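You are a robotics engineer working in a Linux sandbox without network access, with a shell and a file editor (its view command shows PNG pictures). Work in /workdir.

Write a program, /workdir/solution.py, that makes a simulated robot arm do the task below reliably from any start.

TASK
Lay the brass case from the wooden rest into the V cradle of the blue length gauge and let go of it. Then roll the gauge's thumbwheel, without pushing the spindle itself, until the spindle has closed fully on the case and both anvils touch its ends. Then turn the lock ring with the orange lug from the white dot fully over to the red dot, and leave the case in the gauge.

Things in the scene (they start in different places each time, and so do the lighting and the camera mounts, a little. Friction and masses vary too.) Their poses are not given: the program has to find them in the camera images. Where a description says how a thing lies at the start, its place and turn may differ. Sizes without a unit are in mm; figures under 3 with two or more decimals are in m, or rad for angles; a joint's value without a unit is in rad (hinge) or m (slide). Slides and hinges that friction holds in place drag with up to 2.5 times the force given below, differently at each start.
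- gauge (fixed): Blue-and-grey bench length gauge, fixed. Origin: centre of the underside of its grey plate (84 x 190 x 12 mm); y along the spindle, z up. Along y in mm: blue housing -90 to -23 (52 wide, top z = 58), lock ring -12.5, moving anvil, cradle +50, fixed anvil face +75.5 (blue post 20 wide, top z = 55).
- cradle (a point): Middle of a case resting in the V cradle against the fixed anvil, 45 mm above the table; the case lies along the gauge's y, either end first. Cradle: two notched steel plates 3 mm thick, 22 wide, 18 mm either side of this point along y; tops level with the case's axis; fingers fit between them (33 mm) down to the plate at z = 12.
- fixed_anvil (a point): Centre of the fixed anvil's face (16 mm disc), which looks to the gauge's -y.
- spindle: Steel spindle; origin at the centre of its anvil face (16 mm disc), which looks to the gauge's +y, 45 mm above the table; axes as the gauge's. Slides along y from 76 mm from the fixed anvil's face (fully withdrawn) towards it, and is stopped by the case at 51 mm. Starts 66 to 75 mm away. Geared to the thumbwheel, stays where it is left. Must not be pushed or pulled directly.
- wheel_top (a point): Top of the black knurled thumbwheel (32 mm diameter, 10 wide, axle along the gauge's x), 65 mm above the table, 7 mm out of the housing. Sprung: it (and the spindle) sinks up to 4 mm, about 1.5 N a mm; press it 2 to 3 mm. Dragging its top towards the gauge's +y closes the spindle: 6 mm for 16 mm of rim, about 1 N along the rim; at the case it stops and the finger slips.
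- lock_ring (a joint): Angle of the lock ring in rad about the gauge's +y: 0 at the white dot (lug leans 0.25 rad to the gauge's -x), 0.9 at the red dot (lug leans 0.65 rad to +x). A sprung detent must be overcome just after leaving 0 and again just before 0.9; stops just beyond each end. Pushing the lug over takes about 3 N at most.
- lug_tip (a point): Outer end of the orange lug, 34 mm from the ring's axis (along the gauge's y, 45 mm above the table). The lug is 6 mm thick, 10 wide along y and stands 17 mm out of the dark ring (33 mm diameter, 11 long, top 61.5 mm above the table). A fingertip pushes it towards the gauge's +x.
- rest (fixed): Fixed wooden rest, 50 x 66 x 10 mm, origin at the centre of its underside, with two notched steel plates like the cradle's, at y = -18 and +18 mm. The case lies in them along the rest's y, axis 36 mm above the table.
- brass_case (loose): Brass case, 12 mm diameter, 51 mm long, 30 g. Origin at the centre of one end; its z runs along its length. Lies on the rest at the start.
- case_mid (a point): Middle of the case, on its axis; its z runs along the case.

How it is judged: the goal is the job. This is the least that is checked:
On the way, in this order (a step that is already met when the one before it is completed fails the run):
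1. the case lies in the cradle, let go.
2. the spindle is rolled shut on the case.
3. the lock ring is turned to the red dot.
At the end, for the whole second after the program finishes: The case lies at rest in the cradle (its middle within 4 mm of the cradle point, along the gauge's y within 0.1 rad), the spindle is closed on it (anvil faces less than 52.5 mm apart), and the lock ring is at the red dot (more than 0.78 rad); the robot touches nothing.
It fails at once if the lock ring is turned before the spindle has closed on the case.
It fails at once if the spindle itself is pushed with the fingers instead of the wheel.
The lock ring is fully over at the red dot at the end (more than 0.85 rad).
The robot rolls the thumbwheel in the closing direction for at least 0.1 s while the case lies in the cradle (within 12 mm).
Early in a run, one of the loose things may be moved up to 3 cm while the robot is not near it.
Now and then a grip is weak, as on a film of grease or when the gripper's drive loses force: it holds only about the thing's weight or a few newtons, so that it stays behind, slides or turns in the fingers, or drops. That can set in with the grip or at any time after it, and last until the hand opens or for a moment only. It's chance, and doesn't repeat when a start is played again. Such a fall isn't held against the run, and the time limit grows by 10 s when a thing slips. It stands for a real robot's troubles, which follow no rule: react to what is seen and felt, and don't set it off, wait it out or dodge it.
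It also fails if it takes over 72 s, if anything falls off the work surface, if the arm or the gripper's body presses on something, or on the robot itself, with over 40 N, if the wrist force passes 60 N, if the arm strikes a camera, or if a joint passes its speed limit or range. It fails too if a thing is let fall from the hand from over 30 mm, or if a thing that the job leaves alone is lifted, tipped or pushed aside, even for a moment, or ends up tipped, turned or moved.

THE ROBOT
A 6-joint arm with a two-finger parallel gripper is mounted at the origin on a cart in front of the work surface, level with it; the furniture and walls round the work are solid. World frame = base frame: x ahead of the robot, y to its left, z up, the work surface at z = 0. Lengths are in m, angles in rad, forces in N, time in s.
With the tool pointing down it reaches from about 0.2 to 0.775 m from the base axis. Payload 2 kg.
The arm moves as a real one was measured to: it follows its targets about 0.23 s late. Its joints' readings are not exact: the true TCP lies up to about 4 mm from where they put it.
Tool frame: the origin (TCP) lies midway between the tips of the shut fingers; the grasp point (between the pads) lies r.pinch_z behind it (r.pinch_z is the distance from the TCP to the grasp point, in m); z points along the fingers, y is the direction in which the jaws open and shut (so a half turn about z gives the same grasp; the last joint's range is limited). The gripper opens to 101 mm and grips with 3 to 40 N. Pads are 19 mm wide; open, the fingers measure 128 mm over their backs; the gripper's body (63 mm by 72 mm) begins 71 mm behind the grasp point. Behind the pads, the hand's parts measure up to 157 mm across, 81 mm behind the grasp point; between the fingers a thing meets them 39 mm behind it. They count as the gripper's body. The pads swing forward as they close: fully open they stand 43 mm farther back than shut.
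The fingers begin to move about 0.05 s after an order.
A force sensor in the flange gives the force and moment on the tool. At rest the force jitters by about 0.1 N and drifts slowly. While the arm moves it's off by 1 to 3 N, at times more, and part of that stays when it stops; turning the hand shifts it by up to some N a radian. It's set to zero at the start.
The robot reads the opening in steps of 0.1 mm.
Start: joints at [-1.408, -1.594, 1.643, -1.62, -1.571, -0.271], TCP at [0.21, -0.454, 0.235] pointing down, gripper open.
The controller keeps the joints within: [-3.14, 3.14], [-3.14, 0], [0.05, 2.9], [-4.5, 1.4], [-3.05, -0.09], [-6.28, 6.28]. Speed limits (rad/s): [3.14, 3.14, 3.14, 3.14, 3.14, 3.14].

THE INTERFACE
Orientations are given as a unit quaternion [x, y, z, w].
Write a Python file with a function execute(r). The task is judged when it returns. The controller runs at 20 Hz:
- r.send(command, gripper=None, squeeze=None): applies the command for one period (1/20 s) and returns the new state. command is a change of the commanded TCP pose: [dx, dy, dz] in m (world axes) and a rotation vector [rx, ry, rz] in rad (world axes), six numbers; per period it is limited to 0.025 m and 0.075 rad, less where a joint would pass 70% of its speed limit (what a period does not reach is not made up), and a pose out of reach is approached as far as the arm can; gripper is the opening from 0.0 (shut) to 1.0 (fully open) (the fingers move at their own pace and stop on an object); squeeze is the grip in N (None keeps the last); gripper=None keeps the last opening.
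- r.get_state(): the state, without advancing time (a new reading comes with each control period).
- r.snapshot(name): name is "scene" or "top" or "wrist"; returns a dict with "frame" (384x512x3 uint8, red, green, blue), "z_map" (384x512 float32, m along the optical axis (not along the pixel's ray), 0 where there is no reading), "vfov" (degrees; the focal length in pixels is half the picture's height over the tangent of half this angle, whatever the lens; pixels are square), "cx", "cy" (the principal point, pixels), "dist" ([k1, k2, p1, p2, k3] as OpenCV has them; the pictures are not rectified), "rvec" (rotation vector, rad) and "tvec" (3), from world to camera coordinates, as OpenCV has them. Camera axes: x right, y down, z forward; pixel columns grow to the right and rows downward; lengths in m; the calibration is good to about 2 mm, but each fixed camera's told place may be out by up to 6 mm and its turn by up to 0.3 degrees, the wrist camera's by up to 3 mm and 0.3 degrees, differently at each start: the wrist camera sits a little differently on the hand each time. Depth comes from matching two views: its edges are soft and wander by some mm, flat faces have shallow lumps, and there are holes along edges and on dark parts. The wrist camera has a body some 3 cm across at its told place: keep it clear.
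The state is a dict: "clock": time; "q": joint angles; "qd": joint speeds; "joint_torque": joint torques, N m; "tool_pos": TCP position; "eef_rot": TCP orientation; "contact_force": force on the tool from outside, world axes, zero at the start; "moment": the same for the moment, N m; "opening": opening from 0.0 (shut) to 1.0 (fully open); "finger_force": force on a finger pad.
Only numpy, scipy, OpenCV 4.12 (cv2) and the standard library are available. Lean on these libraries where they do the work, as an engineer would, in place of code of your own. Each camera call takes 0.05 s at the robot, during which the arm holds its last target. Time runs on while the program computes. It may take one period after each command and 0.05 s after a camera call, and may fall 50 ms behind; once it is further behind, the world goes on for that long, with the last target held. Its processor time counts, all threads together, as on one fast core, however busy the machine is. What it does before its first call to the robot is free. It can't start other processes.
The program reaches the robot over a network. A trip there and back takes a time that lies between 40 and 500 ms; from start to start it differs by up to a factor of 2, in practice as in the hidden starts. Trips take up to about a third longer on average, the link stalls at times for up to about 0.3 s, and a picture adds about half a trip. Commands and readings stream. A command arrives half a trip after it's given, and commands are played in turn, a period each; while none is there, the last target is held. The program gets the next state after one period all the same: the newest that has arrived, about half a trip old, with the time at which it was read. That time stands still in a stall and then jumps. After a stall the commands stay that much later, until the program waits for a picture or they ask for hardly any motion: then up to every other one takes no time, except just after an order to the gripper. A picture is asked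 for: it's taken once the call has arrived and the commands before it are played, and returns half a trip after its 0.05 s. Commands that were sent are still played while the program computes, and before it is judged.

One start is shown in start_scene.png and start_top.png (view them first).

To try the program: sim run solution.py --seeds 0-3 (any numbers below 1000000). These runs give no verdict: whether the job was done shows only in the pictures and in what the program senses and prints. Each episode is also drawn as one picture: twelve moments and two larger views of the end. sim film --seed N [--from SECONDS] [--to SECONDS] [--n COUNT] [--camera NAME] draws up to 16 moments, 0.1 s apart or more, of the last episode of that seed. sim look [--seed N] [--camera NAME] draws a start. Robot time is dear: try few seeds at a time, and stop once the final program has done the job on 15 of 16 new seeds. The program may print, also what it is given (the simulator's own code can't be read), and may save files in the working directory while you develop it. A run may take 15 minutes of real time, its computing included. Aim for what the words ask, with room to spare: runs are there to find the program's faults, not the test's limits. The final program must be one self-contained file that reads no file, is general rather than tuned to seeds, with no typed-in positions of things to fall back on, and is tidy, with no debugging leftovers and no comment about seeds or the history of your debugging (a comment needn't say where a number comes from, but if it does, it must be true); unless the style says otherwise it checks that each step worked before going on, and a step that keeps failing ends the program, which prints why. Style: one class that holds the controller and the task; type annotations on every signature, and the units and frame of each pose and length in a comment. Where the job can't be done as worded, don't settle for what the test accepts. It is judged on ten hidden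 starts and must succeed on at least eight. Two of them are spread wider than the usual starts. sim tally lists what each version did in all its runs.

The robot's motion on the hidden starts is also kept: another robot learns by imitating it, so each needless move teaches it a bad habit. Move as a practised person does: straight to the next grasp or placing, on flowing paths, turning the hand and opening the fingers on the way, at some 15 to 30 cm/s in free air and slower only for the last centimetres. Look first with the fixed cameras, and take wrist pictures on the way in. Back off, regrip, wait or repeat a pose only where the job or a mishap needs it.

View /workdir/start_scene.png

View /workdir/start_top.png

```bash
cd /workdir; ls -la; sim --help; sim run --help; sim look --help; sim film --help; nproc; python3 -c "import matplotlib; print(1)"
```

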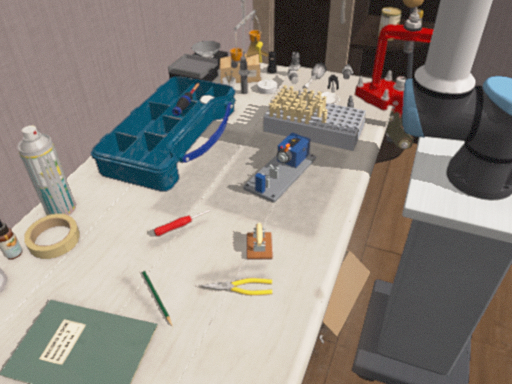

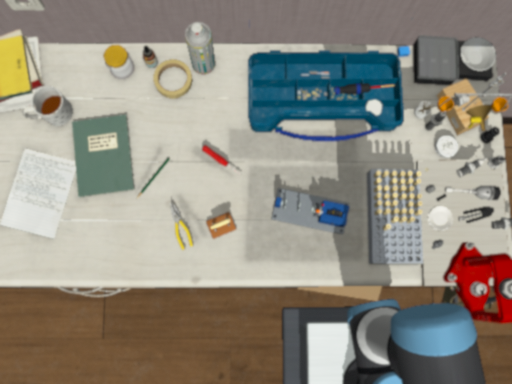

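```text
total 568
drwxr-xr-x  3 agent agent   4096 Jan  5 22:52 .
drwxr-xr-x 23 root  root    4096 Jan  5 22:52 ..
drwxr-xr-x  2 agent agent   4096 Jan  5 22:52 pics
-rw-r--r--  1 agent agent 332858 Jan  1  1970 start_scene.png
-rw-r--r--  1 agent agent 229674 Jan  1  1970 start_top.png
usage: sim [-h] {run,look,film,tally} ...

positional arguments:
  {run,look,film,tally}

options:
  -h, --help            show this help message and exit
usage: sim run [-h] [--seeds SEEDS] [--film] program

positional arguments:
  program

options:
  -h, --help     show this help message and exit
  --seeds SEEDS
  --film
usage: sim look [-h] [--seed SEED] [--camera CAMERA]

options:
  -h, --help       show this help message and exit
  --seed SEED
  --camera CAMERA
usage: sim film [-h] [--seed SEED] [--from START] [--to STOP] [--n N]
                [--camera CAMERA]

options:
  -h, --help       show this help message and exit
  --seed SEED
  --from START
  --to STOP
  --n N
  --camera CAMERA
4
Traceback (most recent call last):
  File "<string>", line 1, in <module>
    import matplotlib; print(1)
    ^^^^^^^^^^^^^^^^^
ModuleNotFoundError: No module named 'matplotlib'
```

```bash
cd /workdir; mkdir -p data; cat > grab.py <<'E'
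import pickle, time, os, numpy as np
def execute(r):
    d={n:r.snapshot(n) for n in ("top","scene","wrist")}
    d['state']=r.get_state(); d['pinch']=r.pinch_z
    print(d['state'], r.pinch_z, [a for a in dir(r) if not a.startswith('_')])
    for n in ("top","scene","wrist"): print(n,{k:v for k,v in d[n].items() if k not in('frame','z_map')})
    f='/workdir/data/start_%d.pkl'%time.time_ns(); print(f)
    pickle.dump(d,open(f,'wb'))
E
time sim run grab.py --seeds 0-3; for s in 4 5 6 7 8 9; do sim look --seed $s --camera top; done; ls pics data
```

```text
seed 0: ran (1.78 s)
  peaks (forces smoothed over 0.04 s; joint_speed as a share of its limit): {'wrist_N': 0.02, 'joint_speed': 0.0}
  printed:
    {'clock': 0.45, 'q': array([-1.408296, -1.5939  ,  1.6434  , -1.6203  , -1.5708  , -0.271296]), 'qd': array([-0.00057944,  0.00078634,  0.0024474 , -0.00136053,  0.00034784,
            0.00012939]), 'joint_torque': array([-2.27527876e-02, -2.12589462e+01, -2.25078678e+01, -2.44572287e+00,
            8.25179561e-02, -3.26254847e-03]), 'tool_pos': array([ 0.21016628, -0.45367772,  0.23499387]), 'eef_rot': array([ 8.42709476e-01, -5.38368591e-01, -1.41220453e-07,  2.59350625e-06]), 'contact_force': array([ 0.16861481, -0.03873468,  0.15667352]), 'moment': array([-0.00386432,  0.0102208 , -0.00438681]), 'finger_force': 0.0, 'opening': 1.0003174603174603} 0.015 ['Unreachable', 'get_state', 'pinch_z', 'send', 'snapshot']
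    top {'vfov': 38.782611544690376, 'cx': 259.2836561154366, 'cy': 191.96053020526844, 'dist': array([-0.0575135,  0.       ,  0.       ,  0.       ,  0.       ]), 'rvec': array([ 2.13887621, -2.13291118,  0.17944107]), 'tvec': array([0.31065422, 0.47194782, 1.31309572])}
    scene {'vfov': 46.03910504427133, 'cx': 250.9878137428447, 'cy': 194.3312640089586, 'dist': array([-0.0465854,  0.       ,  0.       ,  0.       ,  0.       ]), 'rvec': array([ 0.49946008, -2.6418276 ,  1.24264936]), 'tvec': array([ 0.50734935, -0.01488055,  1.01220819])}
    wrist {'vfov': 59.81661754315636, 'cx': 258.3331708432154, 'cy': 191.1290622986133, 'dist': array([-0.02396659,  0.        ,  0.        ,  0.        ,  0.        ]), 'rvec': array([-0.6427224 ,  2.91857797,  0.62266439]), 'tvec': array([-0.01219708,  0.37390132,  0.61306387])}
    /workdir/data/start_1799213725701564874.pkl
seed 1: ran (1.78 s)
  peaks (forces smoothed over 0.04 s; joint_speed as a share of its limit): {'wrist_N': 0.02, 'joint_speed': 0.0}
  printed:
    {'clock': 0.45, 'q': array([-1.408296, -1.5939  ,  1.6434  , -1.6203  , -1.5708  , -0.271308]), 'qd': array([-1.90510377e-04,  1.57948353e-03,  4.59954196e-04, -1.72371463e-03,
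           -7.19487908e-04, -5.85332580e-05]), 'joint_torque': array([ 6.15391733e-02, -2.12473781e+01, -2.24079115e+01, -2.44143381e+00,
            5.00066634e-02,  4.09782241e-03]), 'tool_pos': array([ 0.21016628, -0.45367772,  0.23499387]), 'eef_rot': array([ 8.42712706e-01, -5.38363534e-01, -1.41236014e-07,  2.59350540e-06]), 'contact_force': array([-0.00455787, -0.01575433,  0.34392612]), 'moment': array([-0.00386779, -0.00146793,  0.00116439]), 'finger_force': 0.0, 'opening': 1.0003174603174603} 0.015 ['Unreachable', 'get_state', 'pinch_z', 'send', 'snapshot']
    top {'vfov': 38.782611544690376, 'cx': 259.2836561154366, 'cy': 191.96053020526844, 'dist': array([-0.0575135,  0.       ,  0.       ,  0.       ,  0.       ]), 'rvec': array([ 2.13030153, -2.17084805,  0.15774146]), 'tvec': array([0.30290722, 0.43229604, 1.32129682])}
    scene {'vfov': 46.03910504427133, 'cx': 250.9878137428447, 'cy': 194.3312640089586, 'dist': array([-0.0465854,  0.       ,  0.       ,  0.       ,  0.       ]), 'rvec': array([ 0.58315797, -2.62200413,  1.22634434]), 'tvec': array([ 0.56451916, -0.00188416,  1.00330887])}
    wrist {'vfov': 59.81661754315636, 'cx': 258.3331708432154, 'cy': 191.1290622986133, 'dist': array([-0.02396659,  0.        ,  0.        ,  0.        ,  0.        ]), 'rvec': array([-0.6427224 ,  2.91857797,  0.62266439]), 'tvec': array([-0.01219249,  0.37390188,  0.61306356])}
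    /workdir/data/start_1799213725719167200.pkl
seed 2: ran (1.77 s)
  peaks (forces smoothed over 0.04 s; joint_speed as a share of its limit): {'wrist_N': 0.02, 'joint_speed': 0.0}
  printed:
    {'clock': 0.4417, 'q': array([-1.408308, -1.5939  ,  1.6434  , -1.6203  , -1.5708  , -0.271296]), 'qd': array([ 0.00019734, -0.00037378,  0.00074128, -0.00118408, -0.00090661,
           -0.00067739]), 'joint_torque': array([ 3.51412476e-02, -2.12601999e+01, -2.25697705e+01, -2.43032385e+00,
           -2.14472082e-02,  6.26506216e-02]), 'tool_pos': array([ 0.21016084, -0.45368024,  0.23499387]), 'eef_rot': array([ 8.42706246e-01, -5.38373647e-01, -1.41236014e-07,  2.59350540e-06]), 'contact_force': array([ 0.16889988, -0.11257494,  0.02177054]), 'moment': array([-0.01291557,  0.01367223, -0.00057499]), 'finger_force': 0.0, 'opening': 1.0003174603174603} 0.015 ['Unreachable', 'get_state', 'pinch_z', 'send', 'snapshot']
    top {'vfov': 38.782611544690376, 'cx': 259.2836561154366, 'cy': 191.96053020526844, 'dist': array([-0.0575135,  0.       ,  0.       ,  0.       ,  0.       ]), 'rvec': array([ 2.10306021, -2.16649824,  0.16697719]), 'tvec': array([0.31332284, 0.44629179, 1.34006866])}
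    scene {'vfov': 46.03910504427133, 'cx': 250.9878137428447, 'cy': 194.3312640089586, 'dist': array([-0.0465854,  0.       ,  0.       ,  0.       ,  0.       ]), 'rvec': array([ 0.57026656, -2.63548522,  1.23135619]), 'tvec': array([0.52298792, 0.00334395, 1.00880479])}
    wrist {'vfov': 59.81661754315636, 'cx': 258.3331708432154, 'cy': 191.1290622986133, 'dist': array([-0.02396659,  0.        ,  0.        ,  0.        ,  0.        ]), 'rvec': array([-0.6427228 ,  2.91857777,  0.62266426]), 'tvec': array([-0.01219174,  0.37389951,  0.61306464])}
    /workdir/data/start_1799213725720071921.pkl
seed 3: ran (1.67 s)
  peaks (forces smoothed over 0.04 s; joint_speed as a share of its limit): {'wrist_N': 0.02, 'joint_speed': 0.0}
  printed:
    {'clock': 0.35, 'q': array([-1.408296, -1.5939  ,  1.6434  , -1.6203  , -1.5708  , -0.271296]), 'qd': array([-1.29490369e-03, -2.65388843e-04,  2.06125130e-04,  2.03419342e-04,
            2.41596652e-04, -9.35806956e-05]), 'joint_torque': array([ 1.85041873e-02, -2.12359524e+01, -2.25249961e+01, -2.42279828e+00,
            4.96349703e-02,  9.07438265e-03]), 'tool_pos': array([ 0.21016628, -0.45367772,  0.23499387]), 'eef_rot': array([ 8.42709476e-01, -5.38368591e-01, -1.41220453e-07,  2.59350625e-06]), 'contact_force': array([-0.05825048,  0.01434463,  0.03492857]), 'moment': array([ 0.00754392, -0.00474137, -0.00454692]), 'finger_force': 0.0, 'opening': 1.0003174603174603} 0.015 ['Unreachable', 'get_state', 'pinch_z', 'send', 'snapshot']
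    top {'vfov': 38.782611544690376, 'cx': 259.2836561154366, 'cy': 191.96053020526844, 'dist': array([-0.0575135,  0.       ,  0.       ,  0.       ,  0.       ]), 'rvec': array([ 2.12901005, -2.1562653 ,  0.15527345]), 'tvec': array([0.30512748, 0.44847029, 1.33860161])}
    scene {'vfov': 46.03910504427133, 'cx': 250.9878137428447, 'cy': 194.3312640089586, 'dist': array([-0.0465854,  0.       ,  0.       ,  0.       ,  0.       ]), 'rvec': array([ 0.59816706, -2.63409862,  1.23930184]), 'tvec': array([0.53680367, 0.01527448, 1.0164177 ])}
    wrist {'vfov': 59.81661754315636, 'cx': 258.3331708432154, 'cy': 191.1290622986133, 'dist': array([-0.02396659,  0.        ,  0.        ,  0.        ,  0.        ]), 'rvec': array([-0.64272277,  2.91857783,  0.62266428]), 'tvec': array([-0.01219594,  0.37390212,  0.61306358])}
    /workdir/data/start_1799213725603919998.pkl
4 run
picture: /workdir/pics/look_1.png
picture: /workdir/pics/look_2.png
picture: /workdir/pics/look_3.png
picture: /workdir/pics/look_4.png
picture: /workdir/pics/look_5.png
picture: /workdir/pics/look_6.png
data:
start_1799213725603919998.pkl
start_1799213725701564874.pkl
start_1799213725719167200.pkl
start_1799213725720071921.pkl

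pics:
look_1.png
look_2.png
look_3.png
look_4.png
look_5.png
look_6.png

real	0m5.901s
user	0m0.025s
sys	0m0.000s
```

```bash
cd /workdir; cd data; mv start_1799213725701564874.pkl s0.pkl; mv start_1799213725719167200.pkl s1.pkl; mv start_1799213725720071921.pkl s2.pkl; mv start_1799213725603919998.pkl s3.pkl; cd ..
python3 -c "
import cv2,numpy as np,pickle
ims=[cv2.imread(f'pics/look_{i}.png') for i in range(1,7)];print(ims[0].shape)
cv2.imwrite('a.png',np.vstack([np.hstack(ims[:3]),np.hstack(ims[3:])]))
D=[pickle.load(open(f'data/s{i}.pkl','rb')) for i in range(4)]
cv2.imwrite('b.png',np.vstack([np.hstack([d[n]['frame'][...,::-1] for n in ('top','scene','wrist')]) for d in D]))
"
```

View /workdir/a.png

View /workdir/b.png

```text
(384, 512, 3)
```

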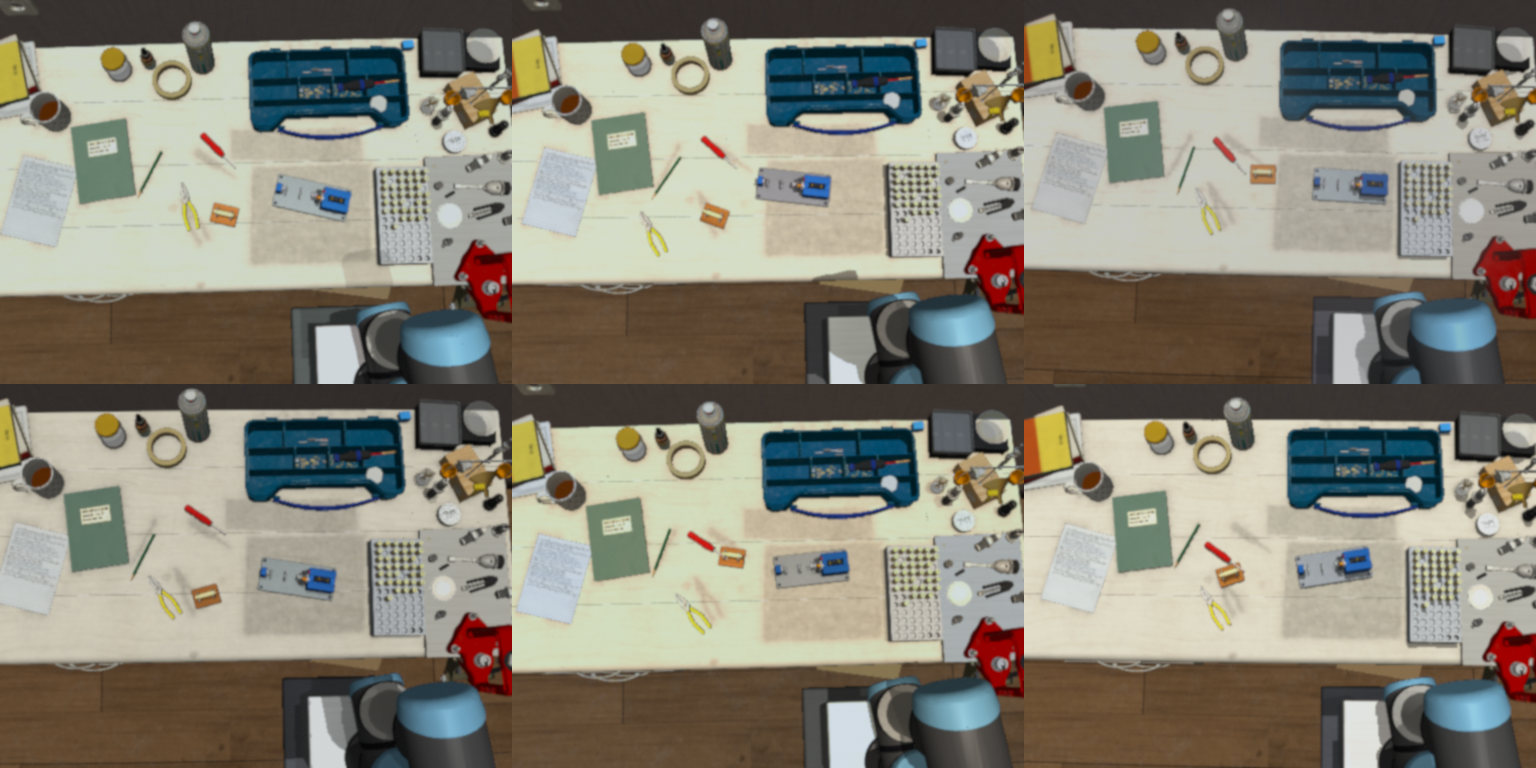

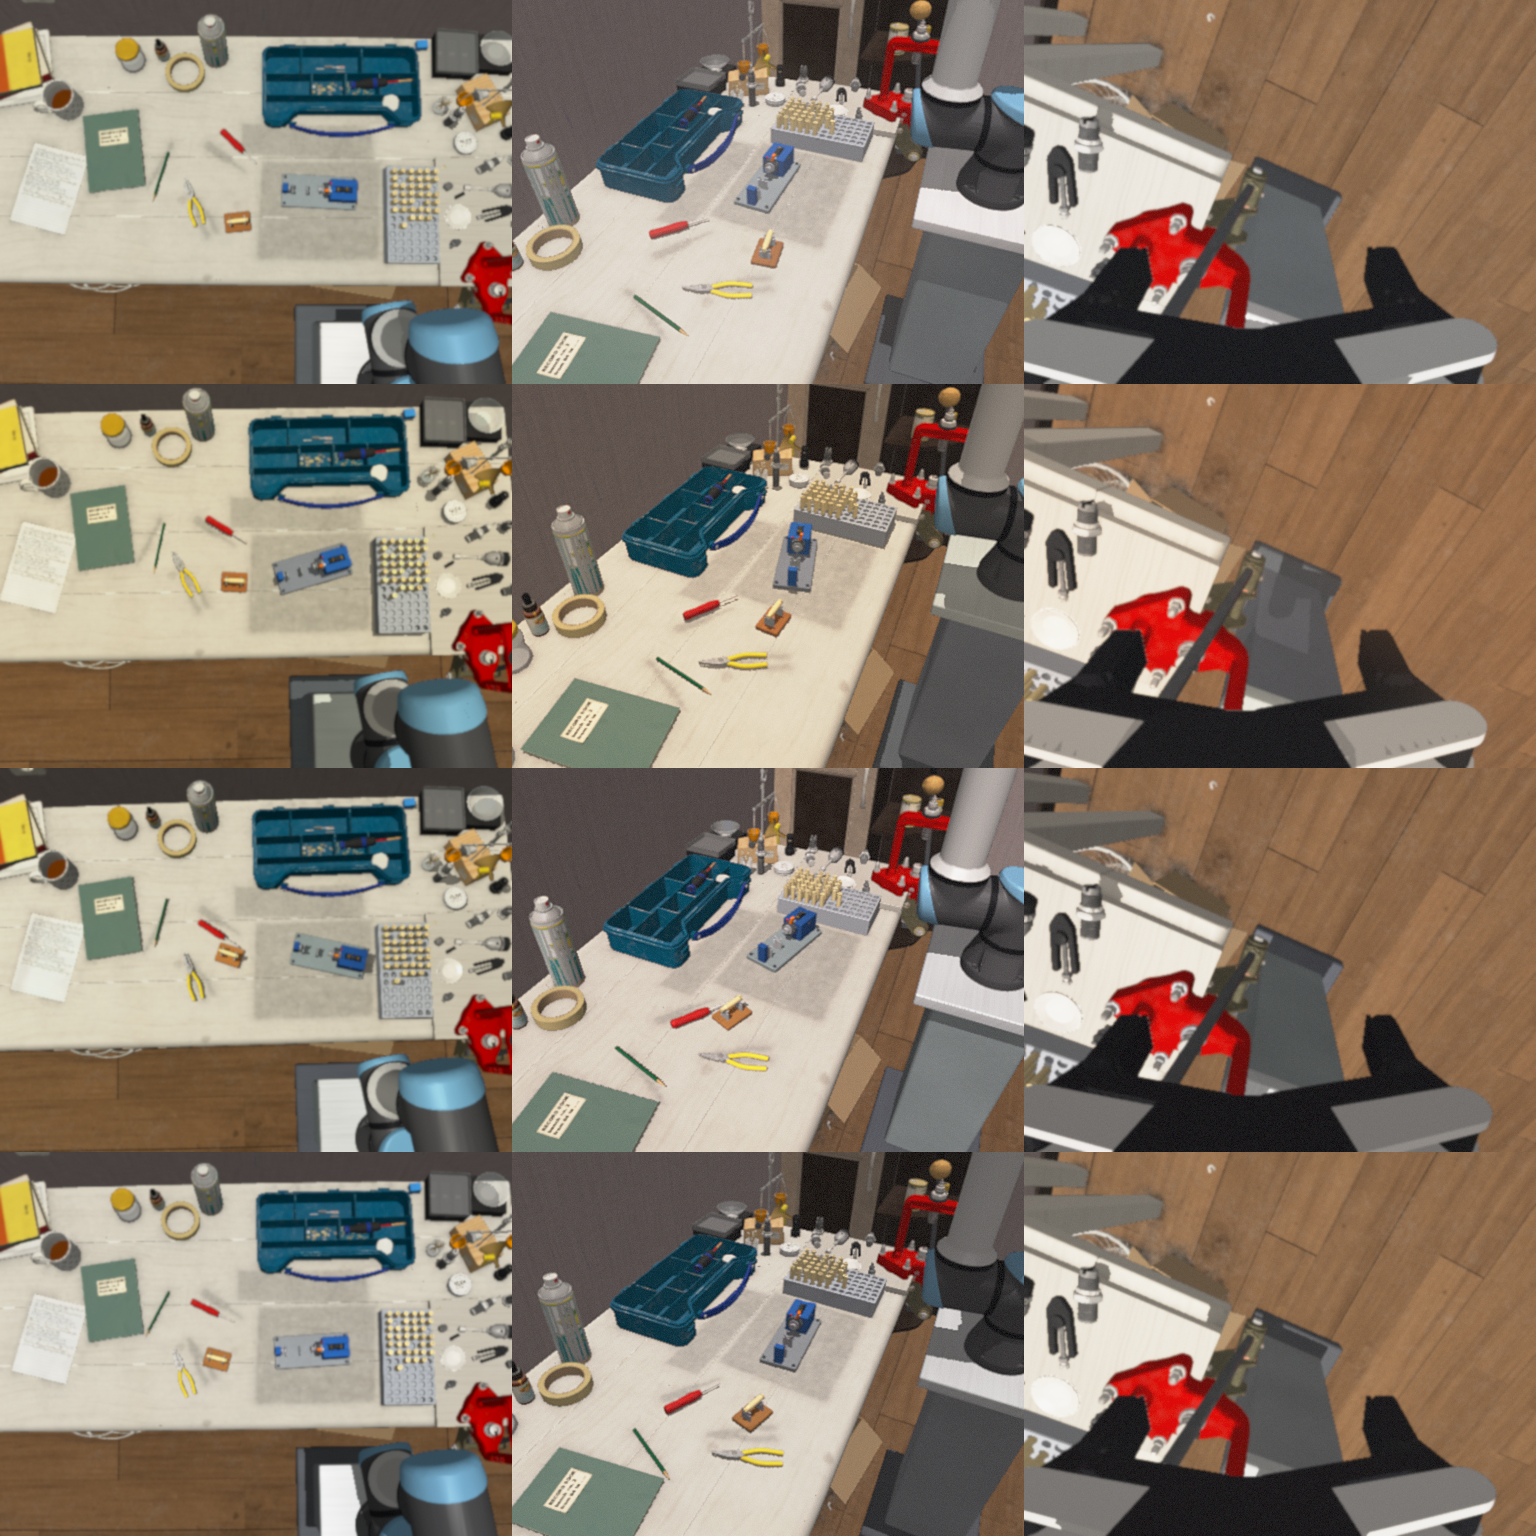

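```bash
cd /workdir; cat > util.py <<'E'
import cv2,numpy as np,pickle
from scipy.spatial.transform import Rotation as R
np.set_printoptions(precision=4,suppress=True,linewidth=160)
def K(s):
    f=192/np.tan(np.radians(s['vfov'])/2); return np.array([[f,0,s['cx']],[0,f,s['cy']],[0,0,1]])
def cloud(s):
    u,v=np.meshgrid(np.arange(512.),np.arange(384.))
    n=cv2.undistortPoints(np.stack([u,v],-1).reshape(-1,1,2),K(s),s['dist']).reshape(384,512,2)
    p=np.dstack([n,np.ones((384,512))])*s['z_map'][...,None]
    return (p-s['tvec'])@R.from_rotvec(s['rvec']).as_matrix()
def campos(s): return -R.from_rotvec(s['rvec']).as_matrix().T@s['tvec']
def load(f): return pickle.load(open(f,'rb'))
def zc(z,lo,hi): return cv2.applyColorMap(np.clip((z-lo)/(hi-lo)*255,0,255).astype(np.uint8),cv2.COLORMAP_TURBO)
E
python3 -c "
from util import *
d=load('data/s0.pkl');st=d['state'];Rt=R.from_quat(st['eef_rot']).as_matrix();print(Rt)
for n in('top','scene','wrist'):print(n,campos(d[n]))
print('cam in tool',Rt.T@(campos(d['wrist'])-st['tool_pos']));print(Rt.T@R.from_rotvec(d['wrist']['rvec']).as_matrix().T)
rows=[];H=np.full((450,800),-1.);C=np.zeros((450,800,3),np.uint8)
for n in('top','scene','wrist'):
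  P=cloud(d[n]);im=zc(P[...,2],-.02,.1);im[d[n]['z_map']==0]=0;rows.append(im)
  m=d[n]['z_map']>0;p=P[m];c=d[n]['frame'][m];o=np.argsort(p[:,2]);p=p[o];c=c[o]
  i=((0.9-p[:,0])/.002).astype(int);j=((0.8-p[:,1])/.002).astype(int);k=(i>=0)&(i<450)&(j>=0)&(j<800)
  np.maximum.at(H,(i[k],j[k]),p[k,2]);C[i[k],j[k]]=c[k][:,::-1]
cv2.imwrite('a.png',np.vstack([np.hstack(rows),np.hstack([zc(H,0,.4),C])[:,64:]]))
for x in np.arange(.5,.0,-.03): print('%.2f'%x,' '.join('%4d'%(1000*max(0,H[int((.9-x)/.002)-7:int((.9-x)/.002)+8,int((.8-y)/.002)-7:int((.8-y)/.002)+8].max())) for y in np.arange(0,-.6,-.03)))
"
```

View /workdir/a.png

```text
[[ 0.4203 -0.9074 -0.    ]
 [-0.9074 -0.4203 -0.    ]
 [ 0.      0.     -1.    ]]
top [0.2482 0.3143 1.3723]
scene [0.1638 0.9192 0.6406]
wrist [ 0.237  -0.5421  0.4072]
cam in tool [ 0.0915  0.0128 -0.1722]
[[-0.0005 -0.913  -0.4079]
 [ 1.     -0.0001 -0.001 ]
 [ 0.0008 -0.4079  0.913 ]]
0.50   77   79   76   79   76   65   40   41   32   49   56   49   17    5    0    0    0    0    0    0
0.47   83   79   78   82   78   67   54   42   37   54   57   53   35   23    0    0    0    0    0    0
0.44   81   81   81   78   78   60   51   33   31   33   48   43   23    5    0    0    0    0    0    0
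0.41   79   77   80   82   92   63   45   31   33   33   39   47   51   47   19    0    0    0    0    0
0.38   49   79   75   74   97  116   31   32   23   23   37   48   51   42    0    0    0    0    0    0
0.35   50   51   51   49   49   62   64  105   78   55   28   23   22    4    0    0    0    0    0    0
0.32   46   50   48   48   47   37   34   50  203  122  134  127   55    4    0    0   59   57    0    0
0.29   49   45   45   44   43   40   69  213  221  220  145  153   21  297  334    0  215  138  208  189
0.26    6    3    6    5   19   40   75   79  222  220  288  290  282  275  343  347  107   91    0    0
0.23    0    0    0    0    4   16   49   85  256  259  291  292  284  280  308  350    0  170    0  156
0.20  636  576  469  378  223   93  146   58  236  230  204  204  240  260  295  349  350  138    0  118
0.17  644  597  333  326  336  284  299  272  249  232  250    0  223  252  281  310  347  181  187    0
0.14  643  610  500   13    8   13   24   11  113   75  163  193    0    0    0  285  340    0    0    0
0.11  643  619  545  476  378   16    0    0    0    0  143  154  189    0    0  300  326    0    0    0
0.08  403  389  315   25  369  354  354  331    0    0    0  138    0    0    0  289    0    0    0    0
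0.05  274  230  214   29    7    1    3  160  125    0    0  309    0    0  271  193    0    0    0  242
0.02  232  230  221    0  193    0  157    0  126   65    0    0    0  246  259    0    0    0    0    0
```

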